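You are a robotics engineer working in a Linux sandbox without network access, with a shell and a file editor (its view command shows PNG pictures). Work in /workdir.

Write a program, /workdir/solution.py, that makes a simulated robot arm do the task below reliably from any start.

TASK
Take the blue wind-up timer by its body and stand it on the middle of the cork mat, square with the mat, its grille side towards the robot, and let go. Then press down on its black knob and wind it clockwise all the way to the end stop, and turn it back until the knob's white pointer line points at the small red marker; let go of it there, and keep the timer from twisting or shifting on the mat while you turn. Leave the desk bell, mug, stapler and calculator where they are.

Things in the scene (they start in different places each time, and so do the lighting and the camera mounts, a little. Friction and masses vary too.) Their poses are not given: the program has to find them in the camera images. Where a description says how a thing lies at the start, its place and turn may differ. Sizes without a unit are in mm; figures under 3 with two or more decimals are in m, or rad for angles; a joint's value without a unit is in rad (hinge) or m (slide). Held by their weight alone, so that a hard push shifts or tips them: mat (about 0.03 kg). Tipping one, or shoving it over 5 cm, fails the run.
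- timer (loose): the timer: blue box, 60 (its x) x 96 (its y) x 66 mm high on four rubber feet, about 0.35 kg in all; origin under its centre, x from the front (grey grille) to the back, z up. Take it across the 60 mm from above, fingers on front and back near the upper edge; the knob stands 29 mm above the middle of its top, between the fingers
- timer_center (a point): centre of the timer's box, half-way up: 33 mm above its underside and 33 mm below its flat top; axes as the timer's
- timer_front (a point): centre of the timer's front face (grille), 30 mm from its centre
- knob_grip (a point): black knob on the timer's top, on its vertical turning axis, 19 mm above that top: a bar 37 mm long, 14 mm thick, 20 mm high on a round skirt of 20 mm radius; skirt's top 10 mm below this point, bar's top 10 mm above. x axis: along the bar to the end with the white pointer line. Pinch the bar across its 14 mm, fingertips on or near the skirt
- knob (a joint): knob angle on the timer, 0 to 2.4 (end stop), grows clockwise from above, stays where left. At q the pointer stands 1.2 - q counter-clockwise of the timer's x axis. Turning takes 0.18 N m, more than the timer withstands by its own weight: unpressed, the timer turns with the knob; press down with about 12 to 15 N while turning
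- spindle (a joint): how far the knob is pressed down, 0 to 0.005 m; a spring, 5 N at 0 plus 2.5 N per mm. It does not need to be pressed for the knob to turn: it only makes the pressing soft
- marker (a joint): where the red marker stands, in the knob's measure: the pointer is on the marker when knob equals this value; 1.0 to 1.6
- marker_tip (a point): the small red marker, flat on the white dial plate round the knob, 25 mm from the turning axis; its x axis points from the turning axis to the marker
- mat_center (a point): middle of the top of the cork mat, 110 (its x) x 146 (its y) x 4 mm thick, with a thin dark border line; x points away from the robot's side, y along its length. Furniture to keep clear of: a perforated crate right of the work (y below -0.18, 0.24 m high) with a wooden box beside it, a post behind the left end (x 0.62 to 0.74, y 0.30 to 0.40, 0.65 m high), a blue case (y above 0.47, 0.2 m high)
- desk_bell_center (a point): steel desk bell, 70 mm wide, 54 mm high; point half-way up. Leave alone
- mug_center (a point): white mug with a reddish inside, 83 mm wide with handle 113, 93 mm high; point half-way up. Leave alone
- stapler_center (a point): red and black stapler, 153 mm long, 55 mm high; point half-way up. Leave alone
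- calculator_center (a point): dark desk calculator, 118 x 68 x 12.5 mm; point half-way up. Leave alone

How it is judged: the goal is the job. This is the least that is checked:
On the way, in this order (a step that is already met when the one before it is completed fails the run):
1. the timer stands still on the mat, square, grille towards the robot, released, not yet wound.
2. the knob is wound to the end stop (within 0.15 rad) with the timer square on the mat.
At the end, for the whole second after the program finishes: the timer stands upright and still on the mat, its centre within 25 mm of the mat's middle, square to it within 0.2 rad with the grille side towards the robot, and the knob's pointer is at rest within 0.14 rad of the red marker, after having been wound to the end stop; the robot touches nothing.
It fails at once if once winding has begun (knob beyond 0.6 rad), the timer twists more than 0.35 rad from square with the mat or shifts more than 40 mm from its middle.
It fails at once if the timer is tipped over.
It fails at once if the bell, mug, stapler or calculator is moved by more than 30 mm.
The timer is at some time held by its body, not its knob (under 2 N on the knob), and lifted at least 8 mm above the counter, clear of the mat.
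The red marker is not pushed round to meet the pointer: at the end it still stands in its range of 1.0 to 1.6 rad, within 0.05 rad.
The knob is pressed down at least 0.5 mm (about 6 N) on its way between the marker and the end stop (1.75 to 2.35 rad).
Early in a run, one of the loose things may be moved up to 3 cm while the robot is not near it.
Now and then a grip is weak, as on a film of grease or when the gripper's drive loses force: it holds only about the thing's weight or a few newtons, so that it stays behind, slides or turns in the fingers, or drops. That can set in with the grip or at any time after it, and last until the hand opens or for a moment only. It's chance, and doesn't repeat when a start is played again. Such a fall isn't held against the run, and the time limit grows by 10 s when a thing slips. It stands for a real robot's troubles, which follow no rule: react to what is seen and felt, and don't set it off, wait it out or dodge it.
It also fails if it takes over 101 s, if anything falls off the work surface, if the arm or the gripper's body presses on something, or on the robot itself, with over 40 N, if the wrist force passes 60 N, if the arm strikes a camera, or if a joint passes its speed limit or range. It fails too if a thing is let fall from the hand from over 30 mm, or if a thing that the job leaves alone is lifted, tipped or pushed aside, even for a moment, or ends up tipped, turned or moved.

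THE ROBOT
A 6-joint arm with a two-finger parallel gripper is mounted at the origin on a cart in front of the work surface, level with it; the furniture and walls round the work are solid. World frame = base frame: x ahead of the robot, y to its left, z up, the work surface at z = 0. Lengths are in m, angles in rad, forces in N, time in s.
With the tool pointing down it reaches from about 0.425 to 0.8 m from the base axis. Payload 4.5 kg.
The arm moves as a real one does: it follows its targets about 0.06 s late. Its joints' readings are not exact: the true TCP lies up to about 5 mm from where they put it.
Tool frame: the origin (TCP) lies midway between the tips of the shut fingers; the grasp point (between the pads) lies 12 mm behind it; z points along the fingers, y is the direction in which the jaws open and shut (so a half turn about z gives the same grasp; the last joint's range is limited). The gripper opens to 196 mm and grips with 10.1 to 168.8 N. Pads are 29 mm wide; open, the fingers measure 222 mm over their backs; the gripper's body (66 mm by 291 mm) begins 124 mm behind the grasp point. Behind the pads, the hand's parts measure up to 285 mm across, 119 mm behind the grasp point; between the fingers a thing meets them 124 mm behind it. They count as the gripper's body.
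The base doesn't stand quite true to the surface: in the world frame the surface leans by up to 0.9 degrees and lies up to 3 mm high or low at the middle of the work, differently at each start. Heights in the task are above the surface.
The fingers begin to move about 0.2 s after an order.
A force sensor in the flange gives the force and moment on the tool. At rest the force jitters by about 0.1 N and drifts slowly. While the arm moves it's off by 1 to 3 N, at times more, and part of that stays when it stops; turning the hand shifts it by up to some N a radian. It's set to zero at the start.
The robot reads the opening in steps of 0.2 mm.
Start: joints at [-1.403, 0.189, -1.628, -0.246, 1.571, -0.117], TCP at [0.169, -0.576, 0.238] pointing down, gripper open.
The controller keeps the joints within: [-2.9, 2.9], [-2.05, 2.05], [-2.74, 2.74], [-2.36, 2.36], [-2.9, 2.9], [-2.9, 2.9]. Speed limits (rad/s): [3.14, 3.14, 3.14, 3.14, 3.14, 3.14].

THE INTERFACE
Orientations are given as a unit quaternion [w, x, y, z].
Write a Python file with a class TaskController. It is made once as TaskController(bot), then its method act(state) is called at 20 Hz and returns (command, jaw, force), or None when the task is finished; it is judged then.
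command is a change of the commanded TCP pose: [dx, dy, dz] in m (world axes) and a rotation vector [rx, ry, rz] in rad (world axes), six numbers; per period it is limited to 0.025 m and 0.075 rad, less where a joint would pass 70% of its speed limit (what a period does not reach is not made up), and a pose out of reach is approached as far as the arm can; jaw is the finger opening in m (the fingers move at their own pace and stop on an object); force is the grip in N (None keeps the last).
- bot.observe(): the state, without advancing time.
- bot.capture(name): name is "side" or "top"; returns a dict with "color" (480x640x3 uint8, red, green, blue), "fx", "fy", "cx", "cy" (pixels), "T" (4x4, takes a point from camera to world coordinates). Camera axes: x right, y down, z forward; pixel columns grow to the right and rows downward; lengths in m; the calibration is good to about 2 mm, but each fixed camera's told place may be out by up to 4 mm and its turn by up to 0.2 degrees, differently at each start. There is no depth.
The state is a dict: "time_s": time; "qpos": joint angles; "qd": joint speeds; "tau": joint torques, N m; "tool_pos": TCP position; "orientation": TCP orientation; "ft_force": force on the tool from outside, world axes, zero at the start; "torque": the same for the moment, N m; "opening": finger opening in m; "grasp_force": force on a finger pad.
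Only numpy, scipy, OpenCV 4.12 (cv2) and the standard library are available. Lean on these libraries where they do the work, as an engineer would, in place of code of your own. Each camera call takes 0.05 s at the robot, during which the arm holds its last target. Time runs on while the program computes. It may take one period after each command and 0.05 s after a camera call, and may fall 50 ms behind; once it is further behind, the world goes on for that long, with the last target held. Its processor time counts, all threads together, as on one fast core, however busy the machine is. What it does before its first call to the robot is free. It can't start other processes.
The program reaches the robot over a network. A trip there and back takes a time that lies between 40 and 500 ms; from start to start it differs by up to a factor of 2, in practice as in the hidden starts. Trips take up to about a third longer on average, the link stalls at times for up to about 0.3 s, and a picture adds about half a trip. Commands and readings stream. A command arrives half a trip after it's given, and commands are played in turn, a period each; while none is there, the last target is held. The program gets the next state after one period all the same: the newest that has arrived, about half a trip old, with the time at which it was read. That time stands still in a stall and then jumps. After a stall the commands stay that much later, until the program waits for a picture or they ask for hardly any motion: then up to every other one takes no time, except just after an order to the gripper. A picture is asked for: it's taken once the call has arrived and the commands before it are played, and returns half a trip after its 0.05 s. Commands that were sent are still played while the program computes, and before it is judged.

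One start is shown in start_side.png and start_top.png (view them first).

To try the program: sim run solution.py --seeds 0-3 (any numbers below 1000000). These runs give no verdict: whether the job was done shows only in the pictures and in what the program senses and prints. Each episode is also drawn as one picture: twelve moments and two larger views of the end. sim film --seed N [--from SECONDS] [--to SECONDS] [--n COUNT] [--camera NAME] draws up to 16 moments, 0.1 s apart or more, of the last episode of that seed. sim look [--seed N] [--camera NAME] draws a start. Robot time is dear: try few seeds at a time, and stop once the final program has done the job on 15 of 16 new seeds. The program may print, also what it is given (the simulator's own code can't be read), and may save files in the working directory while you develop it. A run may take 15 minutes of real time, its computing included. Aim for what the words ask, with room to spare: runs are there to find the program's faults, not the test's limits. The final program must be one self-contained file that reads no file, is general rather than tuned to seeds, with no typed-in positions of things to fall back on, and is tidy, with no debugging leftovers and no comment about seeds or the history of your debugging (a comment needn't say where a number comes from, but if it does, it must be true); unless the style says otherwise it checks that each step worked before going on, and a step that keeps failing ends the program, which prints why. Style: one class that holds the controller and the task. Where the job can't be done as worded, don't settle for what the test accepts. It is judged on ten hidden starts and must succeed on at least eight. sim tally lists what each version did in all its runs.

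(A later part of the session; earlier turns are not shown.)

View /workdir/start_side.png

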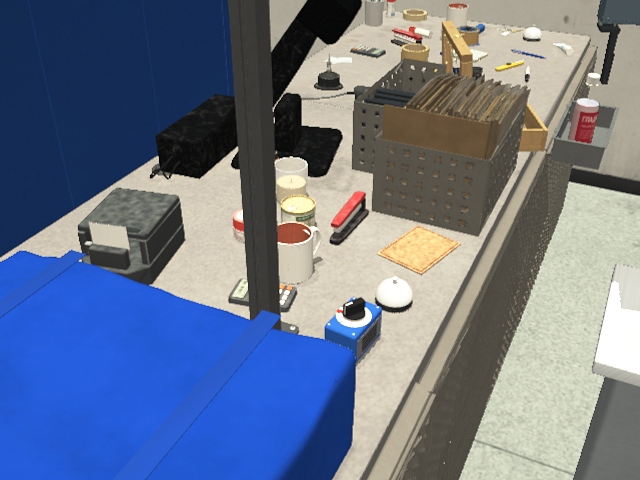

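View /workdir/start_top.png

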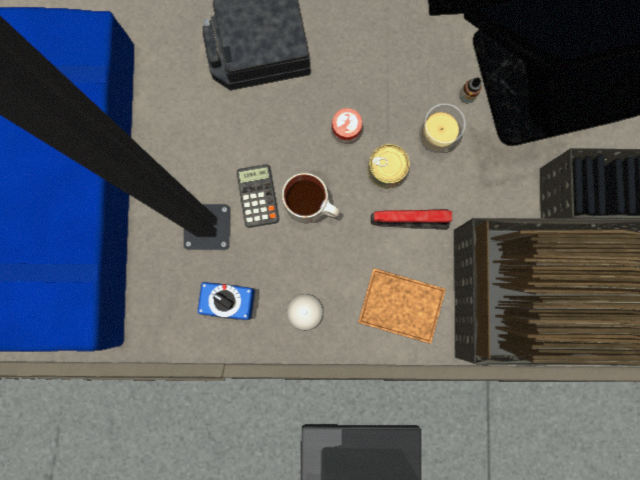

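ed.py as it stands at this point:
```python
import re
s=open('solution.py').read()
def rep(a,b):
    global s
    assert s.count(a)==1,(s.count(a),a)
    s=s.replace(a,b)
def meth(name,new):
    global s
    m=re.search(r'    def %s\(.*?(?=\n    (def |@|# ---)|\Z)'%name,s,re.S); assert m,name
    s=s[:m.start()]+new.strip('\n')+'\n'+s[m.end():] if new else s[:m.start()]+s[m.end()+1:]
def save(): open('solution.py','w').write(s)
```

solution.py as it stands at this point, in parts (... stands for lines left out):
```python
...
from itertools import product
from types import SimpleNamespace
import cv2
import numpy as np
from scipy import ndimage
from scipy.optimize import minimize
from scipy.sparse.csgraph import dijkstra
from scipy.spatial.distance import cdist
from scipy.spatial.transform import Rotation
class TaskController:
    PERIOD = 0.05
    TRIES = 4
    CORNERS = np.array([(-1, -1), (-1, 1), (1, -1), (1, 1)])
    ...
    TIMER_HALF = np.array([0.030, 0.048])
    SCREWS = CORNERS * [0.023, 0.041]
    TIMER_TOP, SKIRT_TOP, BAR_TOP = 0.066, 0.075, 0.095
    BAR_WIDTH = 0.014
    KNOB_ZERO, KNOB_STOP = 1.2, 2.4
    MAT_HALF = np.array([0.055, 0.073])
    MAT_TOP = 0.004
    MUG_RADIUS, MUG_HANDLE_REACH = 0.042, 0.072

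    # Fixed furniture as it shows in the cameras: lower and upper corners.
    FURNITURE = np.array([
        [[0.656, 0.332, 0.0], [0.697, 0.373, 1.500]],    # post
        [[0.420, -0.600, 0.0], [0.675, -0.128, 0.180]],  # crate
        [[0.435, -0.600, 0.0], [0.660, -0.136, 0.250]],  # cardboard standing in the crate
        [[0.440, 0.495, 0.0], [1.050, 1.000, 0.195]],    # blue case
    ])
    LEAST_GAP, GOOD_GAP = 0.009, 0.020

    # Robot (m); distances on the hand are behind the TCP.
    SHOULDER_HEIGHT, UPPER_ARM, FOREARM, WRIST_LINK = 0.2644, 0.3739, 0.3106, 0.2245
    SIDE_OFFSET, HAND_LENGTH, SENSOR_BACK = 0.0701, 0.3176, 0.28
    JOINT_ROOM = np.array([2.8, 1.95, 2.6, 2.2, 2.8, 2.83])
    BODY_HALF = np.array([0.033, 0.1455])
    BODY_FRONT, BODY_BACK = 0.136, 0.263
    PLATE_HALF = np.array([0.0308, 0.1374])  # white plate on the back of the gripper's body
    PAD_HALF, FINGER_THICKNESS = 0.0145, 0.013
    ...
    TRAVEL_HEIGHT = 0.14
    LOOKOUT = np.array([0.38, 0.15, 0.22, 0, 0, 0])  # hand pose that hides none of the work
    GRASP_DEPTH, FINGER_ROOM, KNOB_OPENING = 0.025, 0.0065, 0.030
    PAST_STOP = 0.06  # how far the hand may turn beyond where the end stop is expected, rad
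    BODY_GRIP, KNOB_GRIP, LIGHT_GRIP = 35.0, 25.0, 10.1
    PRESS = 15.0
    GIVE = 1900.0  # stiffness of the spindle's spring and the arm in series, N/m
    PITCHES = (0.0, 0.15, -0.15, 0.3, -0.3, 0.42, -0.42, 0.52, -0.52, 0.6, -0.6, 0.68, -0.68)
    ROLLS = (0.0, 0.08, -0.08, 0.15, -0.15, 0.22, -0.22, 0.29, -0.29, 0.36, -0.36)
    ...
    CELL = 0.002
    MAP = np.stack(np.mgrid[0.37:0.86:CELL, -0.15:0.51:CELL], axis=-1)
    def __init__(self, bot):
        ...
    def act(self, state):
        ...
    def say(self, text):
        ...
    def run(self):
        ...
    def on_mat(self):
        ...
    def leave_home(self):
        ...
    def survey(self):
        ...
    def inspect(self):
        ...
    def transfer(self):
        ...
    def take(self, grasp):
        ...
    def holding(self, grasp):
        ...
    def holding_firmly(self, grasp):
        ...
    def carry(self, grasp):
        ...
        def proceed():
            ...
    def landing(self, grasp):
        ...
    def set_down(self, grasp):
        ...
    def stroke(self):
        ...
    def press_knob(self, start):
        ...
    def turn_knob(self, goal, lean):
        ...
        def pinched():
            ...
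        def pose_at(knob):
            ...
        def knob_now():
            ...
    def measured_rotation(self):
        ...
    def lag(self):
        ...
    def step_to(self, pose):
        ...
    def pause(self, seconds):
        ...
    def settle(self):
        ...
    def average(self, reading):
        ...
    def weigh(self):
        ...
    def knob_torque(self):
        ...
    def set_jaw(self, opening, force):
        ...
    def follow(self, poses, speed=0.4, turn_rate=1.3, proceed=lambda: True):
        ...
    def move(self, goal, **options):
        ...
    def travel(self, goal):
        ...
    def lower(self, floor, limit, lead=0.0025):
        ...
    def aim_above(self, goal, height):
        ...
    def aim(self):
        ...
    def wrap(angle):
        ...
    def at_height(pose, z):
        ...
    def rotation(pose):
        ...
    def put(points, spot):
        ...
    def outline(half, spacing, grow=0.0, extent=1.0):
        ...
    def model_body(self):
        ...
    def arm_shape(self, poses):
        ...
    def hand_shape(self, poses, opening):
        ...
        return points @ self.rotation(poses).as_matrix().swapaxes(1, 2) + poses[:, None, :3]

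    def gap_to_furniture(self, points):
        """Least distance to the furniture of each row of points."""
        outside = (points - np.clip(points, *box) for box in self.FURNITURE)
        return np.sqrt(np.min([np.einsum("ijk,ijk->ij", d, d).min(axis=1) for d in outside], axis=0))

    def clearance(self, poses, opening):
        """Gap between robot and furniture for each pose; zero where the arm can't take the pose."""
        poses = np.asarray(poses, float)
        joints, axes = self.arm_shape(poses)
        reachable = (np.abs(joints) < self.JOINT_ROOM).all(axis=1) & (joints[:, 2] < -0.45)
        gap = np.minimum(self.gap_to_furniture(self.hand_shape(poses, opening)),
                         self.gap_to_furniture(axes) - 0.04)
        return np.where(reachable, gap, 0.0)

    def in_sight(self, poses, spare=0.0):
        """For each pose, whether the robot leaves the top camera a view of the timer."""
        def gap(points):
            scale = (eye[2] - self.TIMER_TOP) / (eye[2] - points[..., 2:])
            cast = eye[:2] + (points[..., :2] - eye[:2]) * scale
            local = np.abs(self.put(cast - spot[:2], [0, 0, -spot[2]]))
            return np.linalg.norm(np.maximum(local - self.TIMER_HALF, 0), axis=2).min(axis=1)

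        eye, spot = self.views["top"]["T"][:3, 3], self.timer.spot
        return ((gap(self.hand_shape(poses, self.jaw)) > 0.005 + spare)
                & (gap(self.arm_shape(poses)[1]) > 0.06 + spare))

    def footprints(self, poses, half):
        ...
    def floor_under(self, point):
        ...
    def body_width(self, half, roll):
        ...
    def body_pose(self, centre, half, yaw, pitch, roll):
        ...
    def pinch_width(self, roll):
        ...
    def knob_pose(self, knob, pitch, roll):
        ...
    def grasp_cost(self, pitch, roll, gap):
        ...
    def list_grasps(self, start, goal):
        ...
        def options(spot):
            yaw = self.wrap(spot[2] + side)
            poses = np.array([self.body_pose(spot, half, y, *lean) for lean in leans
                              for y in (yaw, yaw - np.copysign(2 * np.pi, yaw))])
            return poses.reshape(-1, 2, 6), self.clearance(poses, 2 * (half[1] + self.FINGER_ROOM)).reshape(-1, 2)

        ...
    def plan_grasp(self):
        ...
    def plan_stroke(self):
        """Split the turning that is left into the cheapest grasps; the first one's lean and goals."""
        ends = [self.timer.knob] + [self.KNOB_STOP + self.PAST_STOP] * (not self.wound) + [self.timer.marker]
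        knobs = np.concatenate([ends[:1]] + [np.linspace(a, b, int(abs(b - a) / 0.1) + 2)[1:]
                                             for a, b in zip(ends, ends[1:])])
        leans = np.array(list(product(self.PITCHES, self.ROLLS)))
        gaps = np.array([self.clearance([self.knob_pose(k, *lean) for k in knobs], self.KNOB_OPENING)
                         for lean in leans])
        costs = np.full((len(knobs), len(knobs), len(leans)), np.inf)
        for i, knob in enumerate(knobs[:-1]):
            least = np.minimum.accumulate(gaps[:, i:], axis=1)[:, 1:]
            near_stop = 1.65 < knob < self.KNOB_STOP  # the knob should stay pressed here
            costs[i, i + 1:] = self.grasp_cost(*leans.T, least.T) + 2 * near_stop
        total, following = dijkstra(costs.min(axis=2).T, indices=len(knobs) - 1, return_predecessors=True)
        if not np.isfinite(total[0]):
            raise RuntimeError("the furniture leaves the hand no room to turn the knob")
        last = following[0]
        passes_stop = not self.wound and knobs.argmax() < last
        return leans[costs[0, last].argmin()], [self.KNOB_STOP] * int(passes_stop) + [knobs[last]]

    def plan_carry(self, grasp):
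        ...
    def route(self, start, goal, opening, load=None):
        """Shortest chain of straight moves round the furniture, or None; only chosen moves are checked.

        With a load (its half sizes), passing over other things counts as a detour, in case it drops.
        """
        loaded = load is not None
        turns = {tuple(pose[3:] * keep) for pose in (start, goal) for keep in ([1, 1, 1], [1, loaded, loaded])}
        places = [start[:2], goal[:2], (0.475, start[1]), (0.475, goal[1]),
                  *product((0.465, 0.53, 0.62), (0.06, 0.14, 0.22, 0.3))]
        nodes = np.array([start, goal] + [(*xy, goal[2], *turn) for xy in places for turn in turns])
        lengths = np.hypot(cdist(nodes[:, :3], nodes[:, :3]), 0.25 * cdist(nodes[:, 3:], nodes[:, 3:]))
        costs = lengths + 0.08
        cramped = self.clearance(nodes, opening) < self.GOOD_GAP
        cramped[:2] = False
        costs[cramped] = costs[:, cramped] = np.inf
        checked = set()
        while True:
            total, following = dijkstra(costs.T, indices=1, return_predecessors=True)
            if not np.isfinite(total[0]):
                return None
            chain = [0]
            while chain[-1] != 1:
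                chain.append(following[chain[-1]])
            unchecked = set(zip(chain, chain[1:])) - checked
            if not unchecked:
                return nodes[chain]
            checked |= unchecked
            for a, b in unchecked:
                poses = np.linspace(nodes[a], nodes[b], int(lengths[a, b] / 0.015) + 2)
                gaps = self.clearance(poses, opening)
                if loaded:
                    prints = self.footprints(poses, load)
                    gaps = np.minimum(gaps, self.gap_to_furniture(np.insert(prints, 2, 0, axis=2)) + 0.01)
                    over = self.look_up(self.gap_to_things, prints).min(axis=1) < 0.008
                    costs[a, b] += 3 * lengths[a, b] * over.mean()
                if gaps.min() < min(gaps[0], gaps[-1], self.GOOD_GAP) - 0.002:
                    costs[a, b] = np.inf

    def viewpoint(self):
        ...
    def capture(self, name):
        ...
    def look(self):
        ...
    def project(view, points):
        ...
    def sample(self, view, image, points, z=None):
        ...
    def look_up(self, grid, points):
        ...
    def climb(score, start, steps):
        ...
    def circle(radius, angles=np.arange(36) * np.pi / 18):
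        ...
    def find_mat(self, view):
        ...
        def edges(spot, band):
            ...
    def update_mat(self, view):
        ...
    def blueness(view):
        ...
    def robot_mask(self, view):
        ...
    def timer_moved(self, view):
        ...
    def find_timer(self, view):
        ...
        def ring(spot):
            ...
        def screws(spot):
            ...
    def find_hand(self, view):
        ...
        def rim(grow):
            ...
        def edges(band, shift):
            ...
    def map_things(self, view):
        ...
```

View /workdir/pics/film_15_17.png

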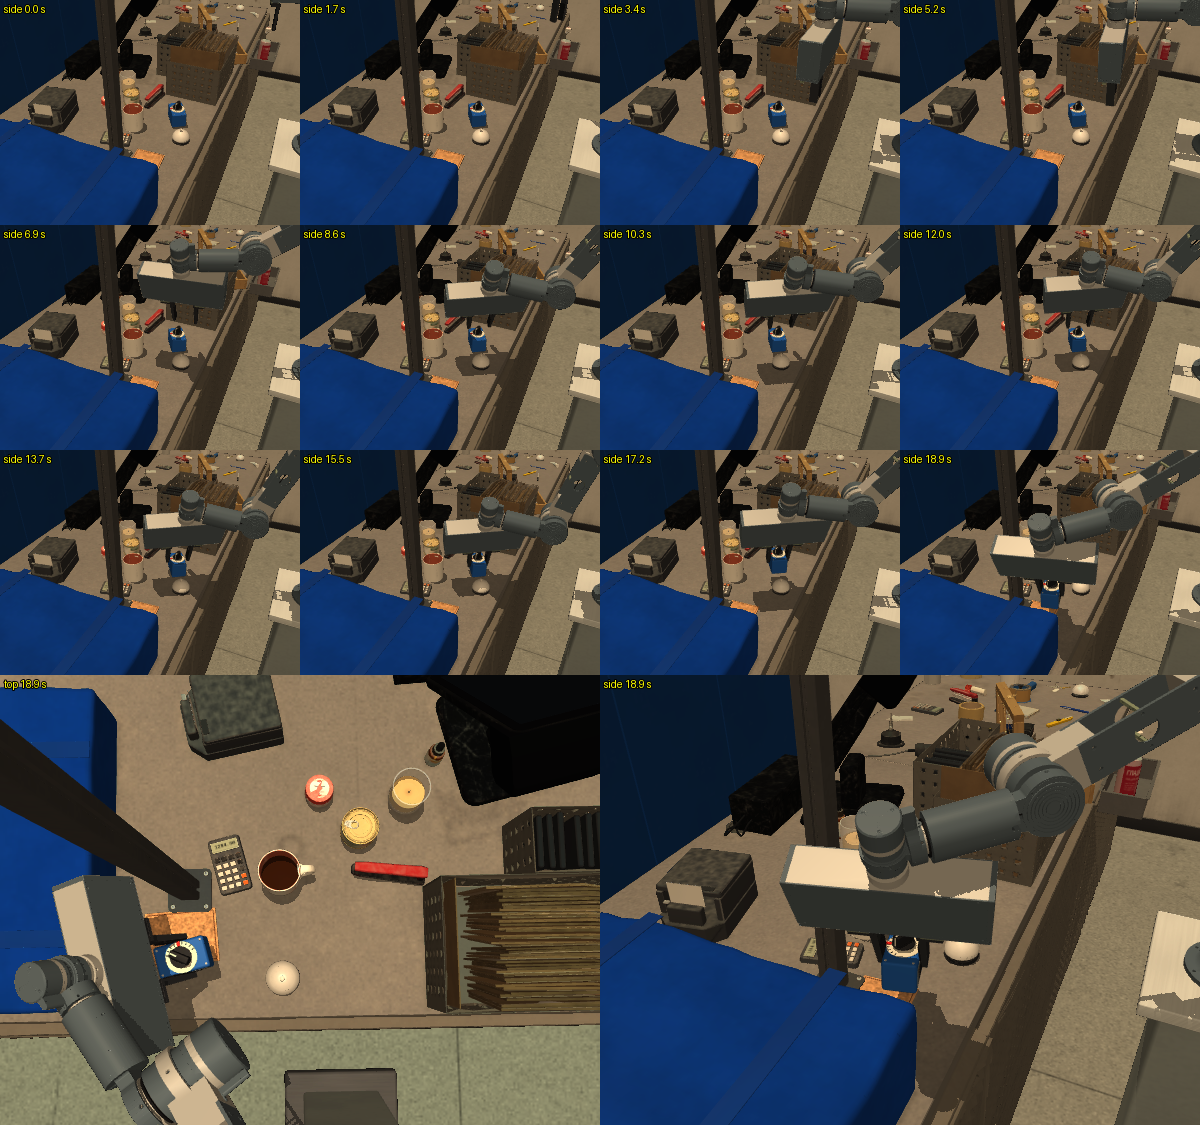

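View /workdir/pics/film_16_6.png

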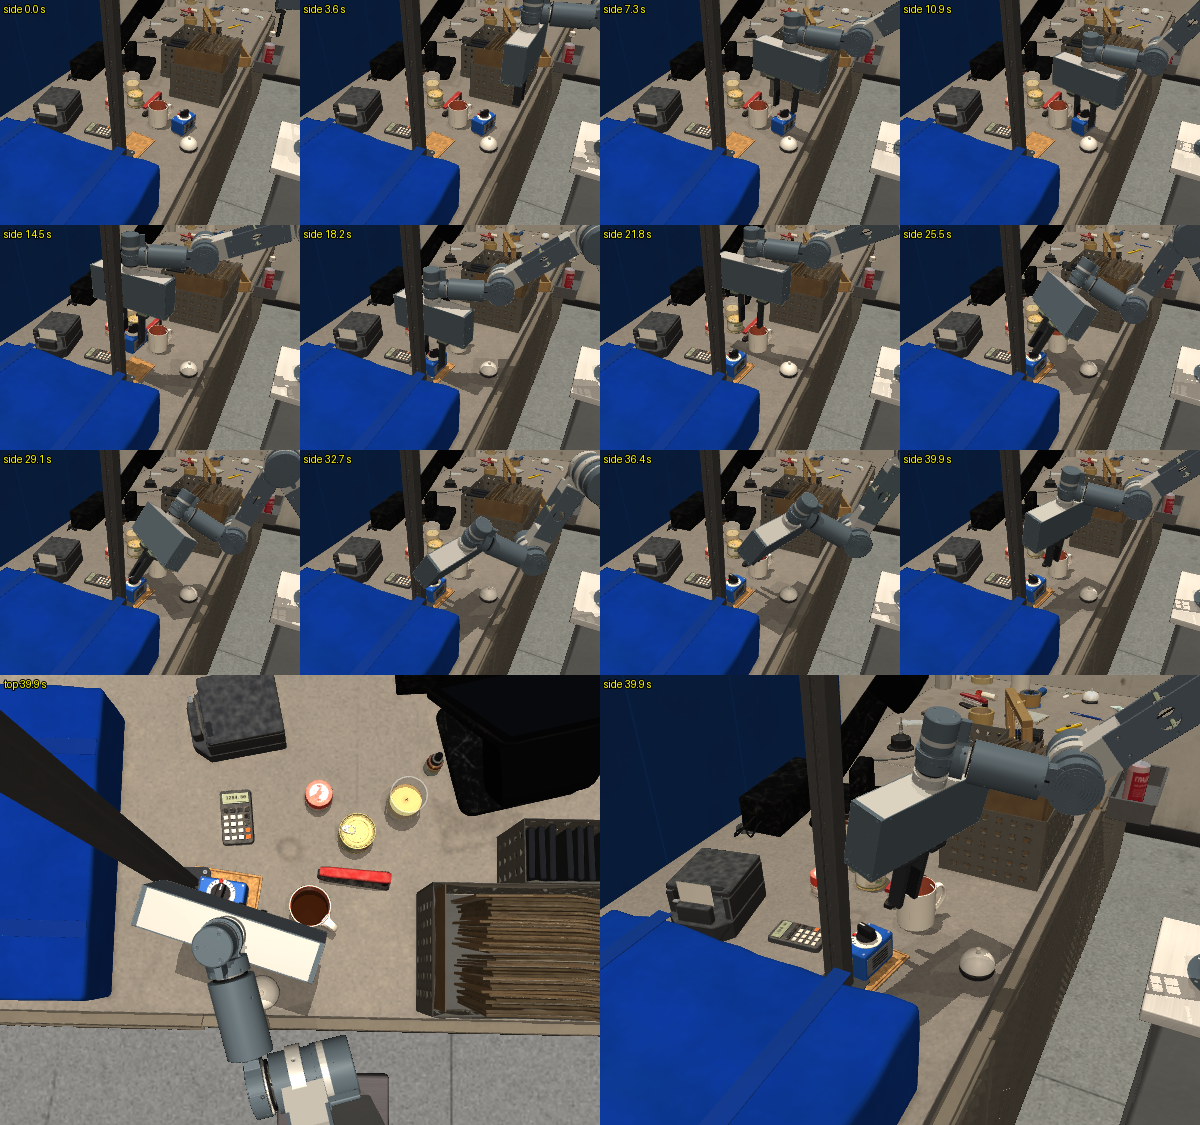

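```bash
cd /workdir; cp solution.py probe3.py; cat >> probe3.py <<'E'

np.set_printoptions(precision=3,suppress=True,linewidth=200)
_B=TaskController
class TaskController(_B):
    def run(s):
        s.jaw=0.0
        yield from s.leave_home()
        post=np.array([.676,.352])
        def P(a,d,z,sg):
            n=np.array([np.cos(a),np.sin(a)]);t=np.array([-n[1],n[0]])
            return np.r_[post+n*(d+.033)+sg*t*.085,z,a-np.pi,0,0]
        first=True
        for deg,sg,zs in ((105,1,(.08,)),(140,1,(.08,.17)),(180,1,(.17,.10,.03)),(215,1,(.03,.17)),(240,-1,(.17,.03)),(270,-1,(.03,.17))):
            a=np.radians(deg);d0=.058*abs(np.cos(a))+.052*abs(np.sin(a))+.002
            yield from s.move(P(a,.12,zs[0],sg))
            if first: yield from s.aim(); first=False; print(s.offset)
            for z in zs:
                yield from s.move(P(a,d0,z,sg))
                yield from s.settle()
                F0=s.state['ft_force'];T0=s.state['torque'];d=d0
                while d>.015 and np.linalg.norm(s.state['ft_force']-F0)<3.5:
                    d-=.0006*(np.linalg.norm(s.lag())<.004); yield s.step_to(P(a,d,z,sg))
                yield from s.settle()
                F=s.state['ft_force']-F0;T=s.state['torque']-T0;n=np.array([np.cos(a),np.sin(a),0])
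                tcp=s.state['tool_pos']+s.offset;r=np.cross(F,T)/(F@F);r+=F*(-.033-r@n)/(F@n)
                print(deg,z,'d=%.4f'%((tcp[:2]-post)@n[:2]-.033),'F',F,'at',tcp+[0,0,.28]+r)
                yield from s.move(P(a,d0,z,sg))
            yield from s.move(P(a,.12,z,sg))
E
sim run probe3.py --seeds 23
```

```text
seed 23: stopped at 5.02 s: the arm or the gripper's body pressed on something with over 40 N (gripper body/arm wrist3 on post_left_c0) (5.02 s)
  peaks (forces smoothed over 0.04 s; joint_speed as a share of its limit): {'wrist_N': 40.0, 'joint_speed': 0.46}
seed 23 drawn, picture: /workdir/pics/film_17_23.png
1 run
```

```bash
cd /workdir; python3 - <<'E'
t=open('probe3.py').read()
t=t.replace("yield from s.move(P(a,.12,zs[0],sg))","yield from s.travel(P(a,.115,.17,sg)); yield from s.move(P(a,.115,zs[0],sg))")
t=t.replace("yield from s.move(P(a,.12,z,sg))","yield from s.move(P(a,.115,.17,sg))")
t=t.replace("        s.jaw=0.0\n","        s.jaw=0.0; s.FURNITURE[0]=[[.62,.30,0],[.74,.40,1.5]]\n")
t=t.replace("        first=True\n","        first=True\n        g=P(np.radians(105),.115,.17,1)\n        yield from s.move(np.r_[.42,.15,g[2:]]); yield from s.move(np.r_[.42,g[1:]])\n")
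open('probe3.py','w').write(t)
E
sim run probe3.py --seeds 23
```

```text
seed 23: stopped at 7.02 s: the arm or the gripper's body pressed on something with over 40 N (gripper body/arm wrist3 on post_left_c0) (7.02 s)
  peaks (forces smoothed over 0.04 s; joint_speed as a share of its limit): {'wrist_N': 73.6, 'joint_speed': 0.4}
seed 23 drawn, picture: /workdir/pics/film_18_23.png
1 run
```

View /workdir/pics/film_18_23.png

View /workdir/pics/film_17_23.png

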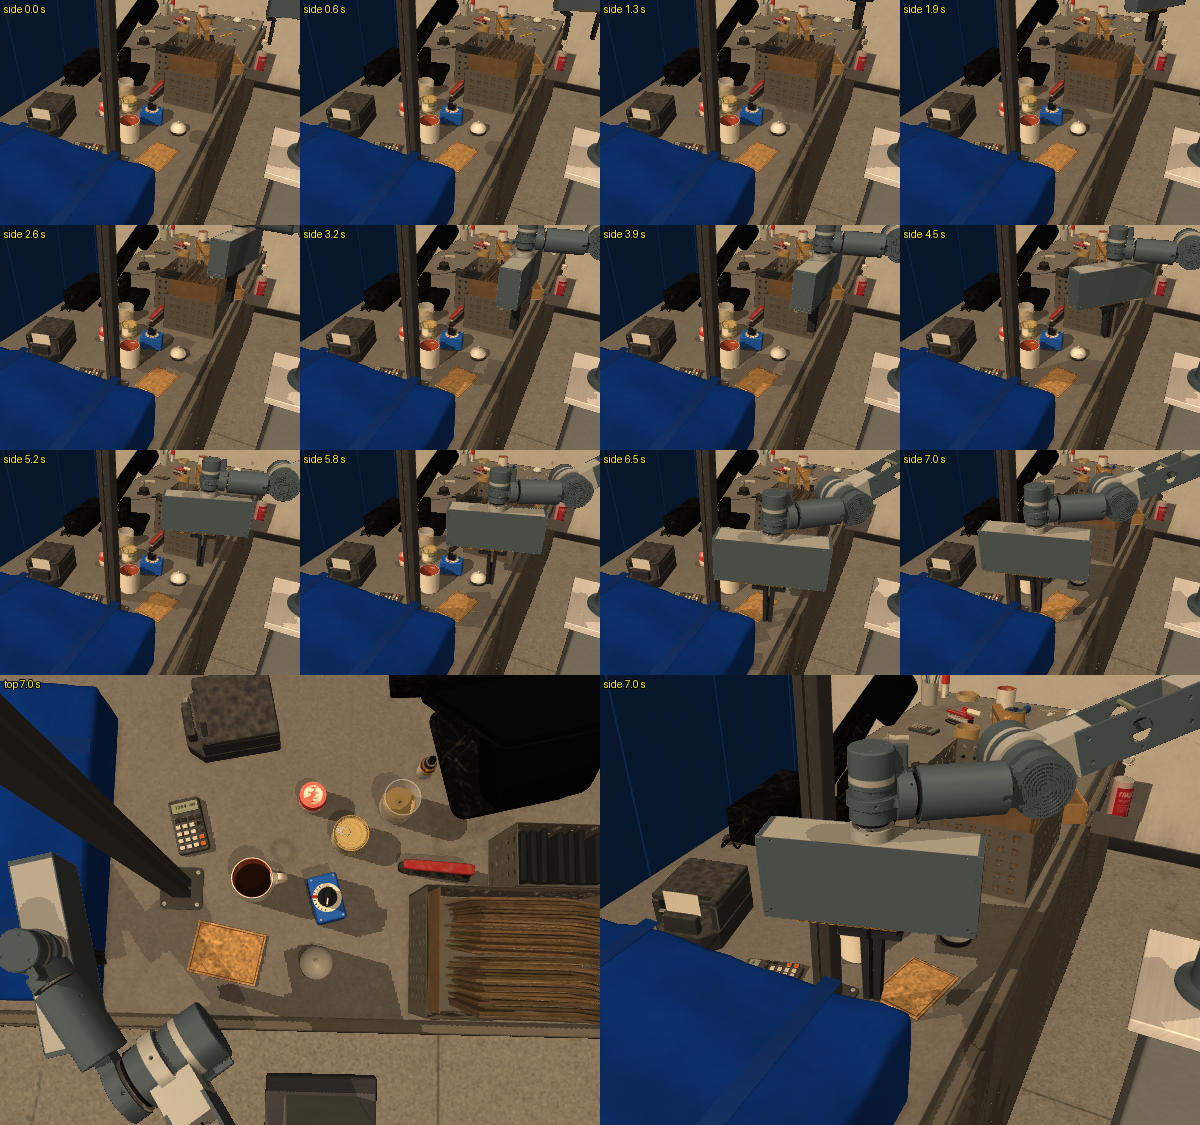

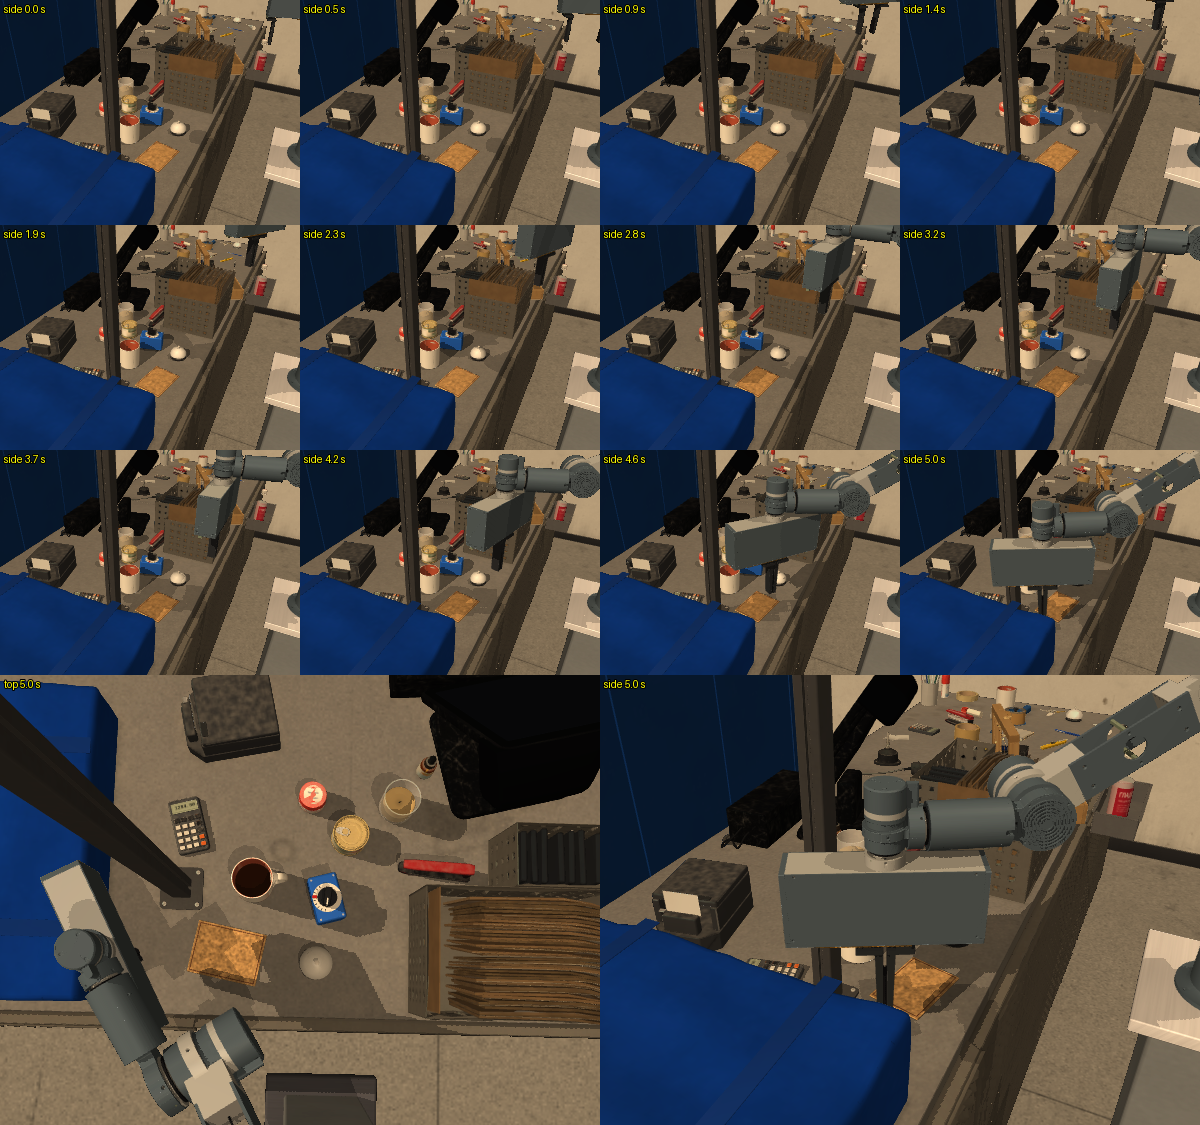

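```bash
cd /workdir; cp solution.py probe3.py; cat >> probe3.py <<'E'

np.set_printoptions(precision=3,suppress=True,linewidth=200)
_B=TaskController
class TaskController(_B):
    def touch(s,start,u,dist,face):
        yield from s.move(start)
        yield from s.settle()
        F0=s.state['ft_force'];T0=s.state['torque'];d=0;u=np.array(u,float)
        while d<dist and np.linalg.norm(s.state['ft_force']-F0)<3.5:
            d+=.0008*(np.linalg.norm(s.lag())<.005); yield s.step_to(np.add(start,np.r_[u*d,0,0,0]))
        yield from s.settle()
        F=s.state['ft_force']-F0;T=s.state['torque']-T0
        tcp=s.state['tool_pos']+s.offset;r=np.cross(F,T)/(F@F);r+=F*(face-r@u)/(F@u)
        print('%.0fs tcp'%s.state['time_s'],tcp,'face=%.4f'%(tcp@u+face),'F',F,*(('at',tcp+[0,0,.28]+r) if d<dist else ('free',)))
        yield from s.move(start)
    def run(s):
        s.jaw=0.0
        yield from s.leave_home()
        yield from s.move([.45,.2,.12,-np.pi/2,0,0]); yield from s.aim(); print(s.offset)
        for y,z in ((.33,.09),(.40,.09),(.46,.09),(.46,.22),(.53,.22),(.40,.22),(.33,.22),(.28,.22),(.28,.09)):
            yield from s.touch([.465,y,z,-np.pi/2,0,0],[1,0,0],.09,.1455)
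E
sim run probe3.py --seeds 23
```

```text
seed 23: stopped at 9.68 s: the arm or the gripper's body pressed on something with over 40 N (gripper body/arm wrist3 on post_left_c1) (9.68 s)
  peaks (forces smoothed over 0.04 s; joint_speed as a share of its limit): {'wrist_N': 44.33, 'joint_speed': 0.43}
  printed:
    [ 0.    -0.002  0.   ]
seed 23 drawn, picture: /workdir/pics/film_19_23.png
1 run
```

```bash
cd /workdir; python3 - <<'E'
t=open('probe3.py').read()
t=t.replace("d=0;u=","d=0;l0=s.lag();u=").replace("d+=.0008*(np.linalg.norm(s.lag())<.005)","d+=.00025*((s.lag()-l0)@u<.0014)").replace("<3.5:","<2.5:")
t=t.replace("[.465,y,z,-np.pi/2,0,0],[1,0,0],.09","[.478,y,z,-np.pi/2,0,0],[1,0,0],.045")
open('probe3.py','w').write(t)
E
sim run probe3.py --seeds 23
```

```text
seed 23: ran (14.63 s)
  peaks (forces smoothed over 0.04 s; joint_speed as a share of its limit): {'wrist_N': 39.1, 'joint_speed': 0.43}
  printed:
    [ 0.    -0.002  0.   ]
    13s tcp [0.505 0.33  0.091] face=0.6509 F [-36.091  -6.686   6.256] at [0.651 0.35  0.342]
     13.2 s  giving up: the hand ran into something
seed 23 drawn, picture: /workdir/pics/film_20_23.png
1 run
```

```bash
cd /workdir; cp solution.py probe3.py; cat >> probe3.py <<'E'

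np.set_printoptions(precision=3,suppress=True,linewidth=200)
_B=TaskController
GRID=[(y,.33) for y in (.30,.33,.36,.39,.42,.45,.48,.52)]+[(y,.24) for y in (.48,.44,.40,.36,.32)]
class TaskController(_B):
    def touch(s,start,u,dist):
        yield from s.move(start)
        yield from s.settle()
        F0=s.state['ft_force'];d=0;l0=s.lag();u=np.array(u,float)
        while d<dist and np.linalg.norm(s.state['ft_force']-F0)<3.5:
            d+=.0009*((s.lag()-l0)@u<.004); yield s.step_to(np.add(start,np.r_[u*d,0,0,0]))
        F=s.state['ft_force']-F0
        print('%.0fs tcp'%s.state['time_s'],s.state['tool_pos'],'F',F,'HIT' if d<dist else 'free')
        for i in range(5): yield s.step_to(s.pose-np.r_[u*.003,0,0,0])
        yield from s.pause(.1)
        yield from s.move(start)
    def run(s):
        s.jaw=0.0
        yield from s.leave_home()
        yield from s.move([.52,.25,.3,0,-.3,0])
        for y,z in GRID:
            yield from s.touch([.615,y,z,0,-.8,0],[1,0,0],.07)
E
sim run probe3.py --seeds 23
```

```text
seed 23: stopped at 15.76 s: the force at the wrist passed 60 N (15.76 s)
  peaks (forces smoothed over 0.04 s; joint_speed as a share of its limit): {'wrist_N': 60.26, 'joint_speed': 0.48}
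  printed:
    10s tcp [0.682 0.3   0.331] F [-0.2   -0.163  0.191] free
    13s tcp [0.642 0.33  0.331] F [-4.972 -0.972  0.652] HIT
    16s tcp [0.642 0.36  0.331] F [-3.791 -0.174  0.7  ] HIT
seed 23 drawn, picture: /workdir/pics/film_21_23.png
1 run
```

```bash
cd /workdir; sed -i 's/d+=.0009\*((s.lag()-l0)@u<.004)/d+=.0005*((s.lag()-l0)@u<.0022)/; s/^GRID=.*/GRID=[(y,.33) for y in (.39,.415,.44,.465,.49,.52)]+[(y,.42) for y in (.48,.44,.41)]+[(y,.25) for y in (.41,.44,.47)]/; s/\[.615,y,z,0,-.8,0\],\[1,0,0\],.07/[.62,y,z,0,-.8,0],[1,0,0],.05/' probe3.py; sim run probe3.py --seeds 23
```

```text
seed 23: ran (72.1 s)
  peaks (forces smoothed over 0.04 s; joint_speed as a share of its limit): {'wrist_N': 47.15, 'joint_speed': 0.43}
  printed:
    10s tcp [0.659 0.39  0.331] F [-8.858 -1.737  2.634] HIT
    15s tcp [0.659 0.415 0.331] F [-8.328 -1.533  1.515] HIT
    21s tcp [0.659 0.44  0.331] F [-12.796  -3.253   3.066] HIT
    26s tcp [0.659 0.465 0.331] F [-11.794  -2.675   2.246] HIT
    31s tcp [0.659 0.49  0.331] F [-9.289 -4.114  1.862] HIT
    36s tcp [0.659 0.52  0.331] F [-11.518  -4.694   1.976] HIT
    42s tcp [0.658 0.48  0.421] F [-7.367 -1.5    2.623] HIT
    48s tcp [0.658 0.44  0.421] F [-5.379 -2.161  0.874] HIT
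    53s tcp [0.658 0.41  0.421] F [-9.642 -3.585  1.152] HIT
    59s tcp [0.659 0.41  0.251] F [-5.823 -0.491  1.34 ] HIT
    64s tcp [0.659 0.44  0.251] F [-8.321 -2.875  1.838] HIT
    70s tcp [0.66  0.47  0.251] F [-13.505  -4.277   2.797] HIT
     70.7 s  done
seed 23 drawn, picture: /workdir/pics/film_22_23.png
1 run
```

```bash
cd /workdir; cat > rp.py <<'E'
import numpy as np,pickle,cv2
from types import SimpleNamespace as N
from solution import TaskController as C
np.set_printoptions(precision=3,suppress=True,linewidth=200)
c=C(None);c.views=pickle.load(open('data/c_6.pkl','rb'));c.mat=np.array([.656,.271,-.117]);c.timer=N(spot=np.array([.6551,.2707,-.1222]),knob=.214,marker=1.06)
l,g=c.plan_stroke();c.pose=c.at_height(c.knob_pose(g[-1],*l),.14);c.jaw=.018;c.pose=c.viewpoint()
c.timer=N(spot=np.array([.6557,.2725,-.1338]),knob=1.37,marker=1.07);l,g=c.plan_stroke()
w=c.route(c.pose,c.at_height(c.knob_pose(1.37,*l),.14),.03);print(w)
I=cv2.resize(cv2.imread('pics/film_16_6.png')[675:,:600],(1280,960))
for a,b in zip(w,w[1:]):
    P=np.linspace(a,b,14);print(c.clearance(P,.03))
for p in P[1:9:2]:
    q=c.rotation(p).apply(np.insert(c.CORNERS[[0,1,3,2]]*c.BODY_HALF,2,-.263,axis=1))+p[:3]
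    cv2.polylines(I,[np.int32(c.project(c.views['top'],q)*2)],True,(0,255,0));print(p)
cv2.imwrite('z.png',I[300:800,100:900])
E
python3 rp.py
python3 - <<'E'
t=open('probe3.py').read()
a=t.index("        yield from s.move([.52,.25")
t=t[:a]+'''        yield from s.move([.48,.15,.3,np.pi/2,-.3,0]); yield from s.aim(); print(s.offset)
        yield from s.move([.64,.2,.3,np.pi/2,-.8,0])
        for x,z in ((.66,.25),(.66,.40),(.70,.33),(.73,.33)):
            yield from s.touch([x,.295,z,np.pi/2,-.8,0],[0,1,0],.04)
        yield from s.move([.64,.2,.3,np.pi/2,-.8,0])
        yield from s.move([.5,.15,.2,0,0,0])
        yield from s.move([.55,.0,.2,-np.pi/2,-.8,0])
        for x,z in ((.55,.17),(.55,.23),(.55,.275)):
            yield from s.touch([x,-.10,z,-np.pi/2,-.8,0],[0,-1,0],.045)
'''
open('probe3.py','w').write(t.replace('d+=.0005','d+=.0004').replace('<.0022','<.0018'))
E
sim run probe3.py --seeds 23
```

View /workdir/z.png

```text
[[ 0.593  0.162  0.14  -0.308 -0.6    0.   ]
 [ 0.656  0.273  0.14  -0.304  0.52   0.   ]]
[0.068 0.052 0.035 0.019 0.002 0.    0.    0.    0.    0.    0.    0.    0.006 0.   ]
[ 0.597  0.171  0.14  -0.308 -0.514  0.   ]
[ 0.607  0.188  0.14  -0.307 -0.342  0.   ]
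[ 0.617  0.205  0.14  -0.306 -0.169  0.   ]
[ 0.627  0.222  0.14  -0.306  0.003  0.   ]
seed 23: ran (54.61 s)
  peaks (forces smoothed over 0.04 s; joint_speed as a share of its limit): {'wrist_N': 14.44, 'joint_speed': 0.48}
  printed:
    [ 0.001 -0.003  0.   ]
    11s tcp [0.659 0.322 0.251] F [-0.956 -3.701 -0.378] HIT
    16s tcp [0.659 0.323 0.401] F [-0.481 -3.479  0.623] HIT
    21s tcp [0.699 0.323 0.331] F [-1.369 -3.637  1.274] HIT
    27s tcp [0.729 0.337 0.331] F [-0.207  0.489  0.647] free
    38s tcp [ 0.549 -0.119  0.171] F [-0.193  3.637  0.5  ] HIT
    45s tcp [ 0.549 -0.141  0.231] F [ 0.098 -0.273  0.095] free
    52s tcp [ 0.549 -0.141  0.276] F [0.828 0.311 0.842] free
     53.2 s  done
seed 23 drawn, picture: /workdir/pics/film_23_23.png
1 run
```

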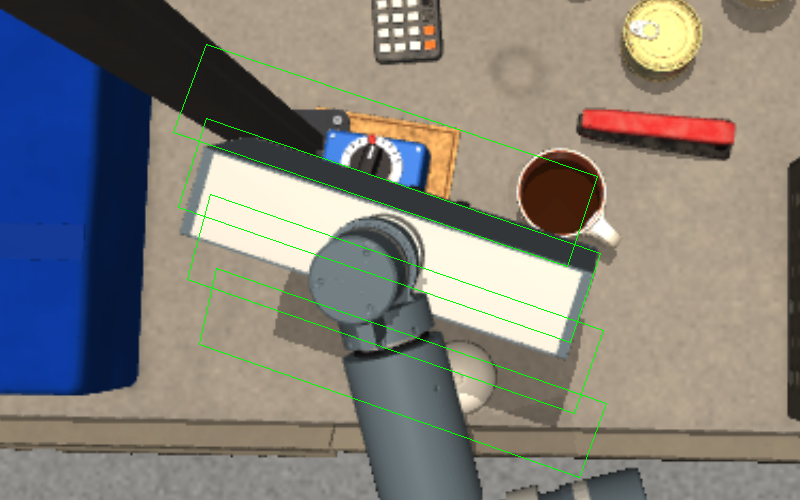

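```bash
cd /workdir; cat > e5.py <<'E'
from ed import *
rep("    # Fixed furniture as it shows in the cameras: lower and upper corners.","    # Fixed furniture: lower and upper corners.")
rep("        [[0.656, 0.332, 0.0], [0.697, 0.373, 1.500]],    # post\n","""        [[0.652, 0.329, 0.0], [0.700, 0.376, 1.500]],    # post
        [[0.667, 0.370, 0.0], [0.700, 1.000, 1.500]],    # solid panel left of it, unseen by the cameras
""")
rep("if gaps.min() < min(gaps[0], gaps[-1], self.GOOD_GAP) - 0.002:","if gaps.min() < np.clip(min(gaps[0], gaps[-1]), self.LEAST_GAP, self.GOOD_GAP) - 0.002:")
rep("(joints[:, 2] < -0.45)","(joints[:, 2] < -0.3)")
rep('''    def in_sight(''','''    def work_clearance(self, poses, opening):
        """Clearance of poses that the hand must also be able to leave straight upwards."""
        above = np.array(poses)
        above[:, 2] = self.TRAVEL_HEIGHT
        return self.clearance(poses, opening) * self.reachable(self.arm_shape(above)[0])

    def in_sight(''')
rep('''        reachable = (np.abs(joints) < self.JOINT_ROOM).all(axis=1) & (joints[:, 2] < -0.3)
''','')
rep("return np.where(reachable, gap, 0.0)","return gap * self.reachable(joints)")
rep('''    def clearance(''','''    def reachable(self, joints):
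        return (np.abs(joints) < self.JOINT_ROOM).all(axis=1) & (joints[:, 2] < -0.3)

    def clearance(''')
rep("[self.clearance([self.knob_pose(k","[self.work_clearance([self.knob_pose(k")
rep("            return poses.reshape(-1, 2, 6), self.clearance(poses, 2 * (half[1] + self.FINGER_ROOM)).reshape(-1, 2)","""            gaps = self.work_clearance(poses, 2 * (half[1] + self.FINGER_ROOM))
            return poses.reshape(-1, 2, 6), gaps.reshape(-1, 2)""")
save()
E
python3 e5.py
OMP_NUM_THREADS=1 python3 pt.py > pt.txt; for k in ENDS ROLL BOTH TURN FAIL; do grep -c $k pt.txt; done; grep FAIL pt.txt | cut -c1-190; echo; head -80 pt.txt | grep -E "^[0-9]+ \[ ?0\.[0-9]+ +0\.(2[5-9]|3)"; awk '{print $NF}' pt.txt | sort -n | tail -3
```

```text
38
93
17
7
12
10 [0.61 0.35 0.24][ 0.51 -0.05  0.46] pick[ 0.46  0.6  -0.29] ENDS ROLLBOTH [1.5  5.26] r1 c1 r1 TURN pick[ 1.66 -0.3   0.15] ENDS ROLLBOTH [1.56 2.67] r1 c2 r1  FAIL the furniture leaves t
90 [ 0.61  0.35 -0.06][ 0.5  -0.04  0.57] pick[ 0.57  0.52 -0.22] ENDS ROLLBOTH [1.74 5.18] r1 c1 r1 TURN pick[ 1.77 -0.15  0.15] ENDS ROLLBOTH [3.33 1.48] r1 c2 r1  FAIL the furniture leave
108 [ 0.59  0.36 -0.1 ][0.54 0.05 0.47] pick[0.47 0.   0.15] ENDS ROLL [1.24 1.86] r1 c3 r1  FAIL the furniture leaves the hand no room to turn the knob 0.8s
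159 [ 0.5   0.01 -0.15][ 0.59  0.4  -0.88]  FAIL the furniture leaves the hand no room to bring the timer to the mat 1.1s
207 [0.6  0.38 0.05][0.53 0.12 5.21] pick[-1.07  0.    0.29] ENDS ROLL [13.55  1.58] r1 c2 r1  FAIL the furniture leaves the hand no room to turn the knob 0.6s
250 [ 0.61  0.35 -0.19][ 0.5  -0.04 -2.21] pick[-2.21 -0.3   0.22] ENDS ROLLBOTH [2.76 1.73] r1 c2 r1  FAIL the furniture leaves the hand no room to turn the knob 0.7s
271 [ 0.56 -0.02 -0.18][0.6  0.32 3.66]  FAIL the furniture leaves the hand no room to bring the timer to the mat 1.2s
280 [0.64 0.   0.19][0.59 0.4  0.58]  FAIL the furniture leaves the hand no room to bring the timer to the mat 1.3s
287 [0.6  0.38 0.15][ 0.55  0.13 -0.3 ] pick[-0.3   0.    0.29] ENDS ROLL [5.3 0.9] r1 c1 r1  FAIL the furniture leaves the hand no room to turn the knob 0.6s
330 [ 0.61  0.35 -0.16][ 0.53 -0.03  2.49] pick[ 0.92  0.52 -0.29]  ROLLBOTH [5.05 1.93] r1 c1 r1 TURN pick[ 1.89 -0.15  0.15] ENDS ROLLBOTH [2.45 1.2 ] r1 c2 r1  FAIL the furniture leaves t
367 [0.6  0.38 0.04][0.53 0.14 4.34] pick[-1.95  0.    0.29] ENDS ROLL [18.8  1.7] r1 c2 r1  FAIL the furniture leaves the hand no room to turn the knob 0.8s
399 [ 0.5   0.01 -0.01][0.58 0.4  0.4 ]  FAIL the furniture leaves the hand no room to bring the timer to the mat 1.3s

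0 [0.52 0.33 0.16][ 0.6  -0.01 -1.76] pick[-0.19  0.   -0.29]  ROLL [2.46 3.05] r1 c2 r1 |[-0.3   0.08][2.4 1.6] r1 22mm r1 0.8s
2 [ 0.52  0.31 -0.31][0.56 0.07 0.56] pick[2.13 0.   0.  ]   [9.71 2.41] r1 c1 r1 |[0.   0.22][2.4  1.29] r1 19mm r2 0.7s
4 [ 0.54  0.34 -0.23][ 0.59 -0.05  2.1 ] pick[0.52 0.68 0.  ]   [1.69 6.22] r1 c4 r1 |[0.   0.36][2.4  1.29] r2 19mm r1 1.5s
6 [ 0.66  0.27 -0.12][ 0.52  0.09 -0.26] pick[ 1.31 -0.15  0.  ]   [12.42  4.23] r1 c1 r1 |[-0.68  0.  ][1.37] r1 24mm r1 |[0.52 0.08][2.4  1.36] r2 15mm r1 |[-0.68  0.  ][1.06] r2 24mm r1 1.4s
10 [0.61 0.35 0.24][ 0.51 -0.05  0.46] pick[ 0.46  0.6  -0.29] ENDS ROLLBOTH [1.5  5.26] r1 c1 r1 TURN pick[ 1.66 -0.3   0.15] ENDS ROLLBOTH [1.56 2.67] r1 c2 r1  FAIL the furniture leaves the hand no room to turn the knob 1.5s
11 [ 0.53  0.27 -0.26][0.5  0.1  0.86] pick[2.44 0.   0.  ]   [10.01  5.01] r1 c1 r1 |[0.   0.29][2.4  1.15] r1 24mm r1 0.6s
15 [ 0.5   0.28 -0.11][ 0.49 -0.01 -2.67] pick[-1.1  0.   0. ]   [4.47 3.28] r1 c1 r1 |[0.   0.08][2.4  1.23] r1 22mm r1 0.7s
17 [0.56 0.35 0.08][0.55 0.05 0.55] pick[0.55 0.   0.15] ENDS ROLL [1.94 2.24] r1 c2 r1 |[-0.42  0.29][2.4  1.25] r1 23mm r1 0.7s
21 [ 0.56  0.26 -0.27][0.62 0.06 2.73] pick[-1.98  0.    0.  ]   [11.57  6.16] r1 c1 r1 |[0.   0.36][2.4  1.46] r1 23mm r1 0.7s
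23 [ 0.54  0.25 -0.2 ][0.66 0.05 1.84] pick[0.27 0.   0.  ]   [2.45 6.78] r1 c1 r1 |[0.   0.22][2.4  1.51] r1 19mm r1 0.7s
26 [ 0.62  0.26 -0.24][0.58 0.08 1.75] pick[0.18 0.   0.  ]   [5.69 3.99] r1 c1 r1 |[-0.6  0. ][1.48] r2 17mm r1 |[0.68 0.  ][2.4  1.44] r2 28mm r1 1.2s
28 [0.59 0.36 0.3 ][0.53 0.04 2.87] pick[2.87 0.   0.22] ENDS ROLL [6.18 1.69] r1 c3 r1 |[-0.52  0.29][2.4  1.29] r1 25mm r1 1.0s
29 [ 0.51  0.28 -0.09][ 0.51  0.01 -0.28] pick[1.29 0.   0.  ]   [6.18 2.65] r1 c3 r1 |[0.   0.15][2.4  1.37] r1 20mm r1 0.9s
30 [ 0.52  0.3  -0.28][ 0.55  0.04 -1.09] pick[0.49 0.   0.  ]   [2.68 3.37] r1 c2 r1 |[0.   0.29][2.4  1.53] r1 25mm r1 0.7s
34 [0.53 0.31 0.28][0.5  0.03 0.18] pick[ 1.75  0.   -0.29]  ROLL [10.74  2.04] r1 c1 r1 |[-0.3  0. ][2.4 1. ] r1 25mm r1 0.7s
38 [ 0.56  0.28 -0.01][ 0.54 -0.01  0.15] pick[ 1.72 -0.15  0.  ]   [4.68 3.23] r1 c3 r1 |[-0.42  0.36][2.4  1.32] r1 17mm r1 0.9s
41 [0.49 0.38 0.07][ 0.64  0.14 -2.07] pick[-0.49  0.3   0.  ]   [6.18 2.45] r1 c4 r1 |[-0.15  0.  ][2.4  1.49] r2 16mm r1 1.1s
42 [0.51 0.32 0.19][0.56 0.   0.23] pick[ 1.8   0.   -0.15]  ROLL [6.24 1.65] r1 c3 r1 |[-0.15  0.08][2.4  1.29] r1 24mm r1 0.9s
43 [ 0.55  0.28 -0.16][0.53 0.02 1.97] pick[0.4  0.42 0.  ]   [2.09 6.55] r1 c3 r1 |[0.   0.36][2.4  1.07] r2 19mm r1 1.0s
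46 [0.56 0.29 0.19][ 0.57 -0.02  0.14] pick[ 1.71 -0.3  -0.08]  ROLLBOTH [1.35 1.55] r1 c2 r1 |[-0.6   0.08][2.4  1.31] r1 20mm r1 0.8s
47 [0.6  0.38 0.24][0.54 0.12 2.8 ] pick[ 2.8  -0.15  0.22] ENDS ROLLBOTH [3.58 1.43] r1 c2 r1 |[-0.6   0.36][2.4  1.57] r1 16mm r1 0.7s
48 [0.57 0.26 0.02][0.62 0.11 2.77] pick[-1.95  0.    0.  ]   [16.56  3.07] r1 c2 r1 |[0.   0.36][2.4  1.54] r1 11mm r2 0.7s
49 [0.6  0.3  0.27][0.59 0.06 1.3 ] pick[ 1.3  -0.15  0.  ] ENDS  [10.22  3.89] r1 c2 r1 |[-0.15  0.  ][1.67] r1 20mm r1 |[-0.6   0.36][2.4  1.67] r1 18mm r1 |[-0.15  0.  ][1.07] r1 21mm r1 1.3s
50 [0.49 0.38 0.03][0.58 0.08 1.8 ] pick[0.23 0.   0.  ]   [5.64 1.95] r1 c2 r1 |[0. 0.][2.4  1.27] r1 19mm r1 1.2s
56 [ 0.5   0.29 -0.1 ][ 0.53 -0.02 -3.03] pick[-1.46  0.    0.  ]   [6.35 2.09] r1 c4 r1 |[-0.42  0.  ][2.4  1.24] r1 22mm r1 1.2s
57 [0.56 0.32 0.15][ 0.62  0.12 -0.05] pick[ 1.52 -0.52  0.  ]   [8.32 2.63] r1 c1 r1 |[-0.52  0.22][2.4  1.13] r1 25mm r1 0.7s
68 [0.56 0.31 0.01][0.54 0.03 0.15] pick[ 1.72 -0.3   0.  ]   [5.45 2.47] r1 c2 r1 |[-0.52  0.36][2.4  1.13] r1 21mm r1 0.8s
69 [ 0.53  0.27 -0.04][ 0.54 -0.03 -0.64] pick[ 0.93  0.   -0.29]  ROLL [2.06 3.82] r1 c3 r1 |[-0.15  0.22][2.4  1.28] r1 18mm r1 0.8s
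75 [0.57 0.28 0.31][ 0.5  -0.04 -2.99] pick[-1.42 -0.42  0.  ]   [5.88 2.56] r1 c2 r1 |[-0.6   0.15][2.4 1.6] r1 27mm r1 0.9s
76 [0.59 0.31 0.33][0.5  0.1  0.32] pick[ 1.89 -0.6   0.  ]   [3.46 1.82] r1 c1 r1 |[-0.6   0.22][2.4  1.27] r1 24mm r1 0.7s
1.9s
2.0s
2.1s
```

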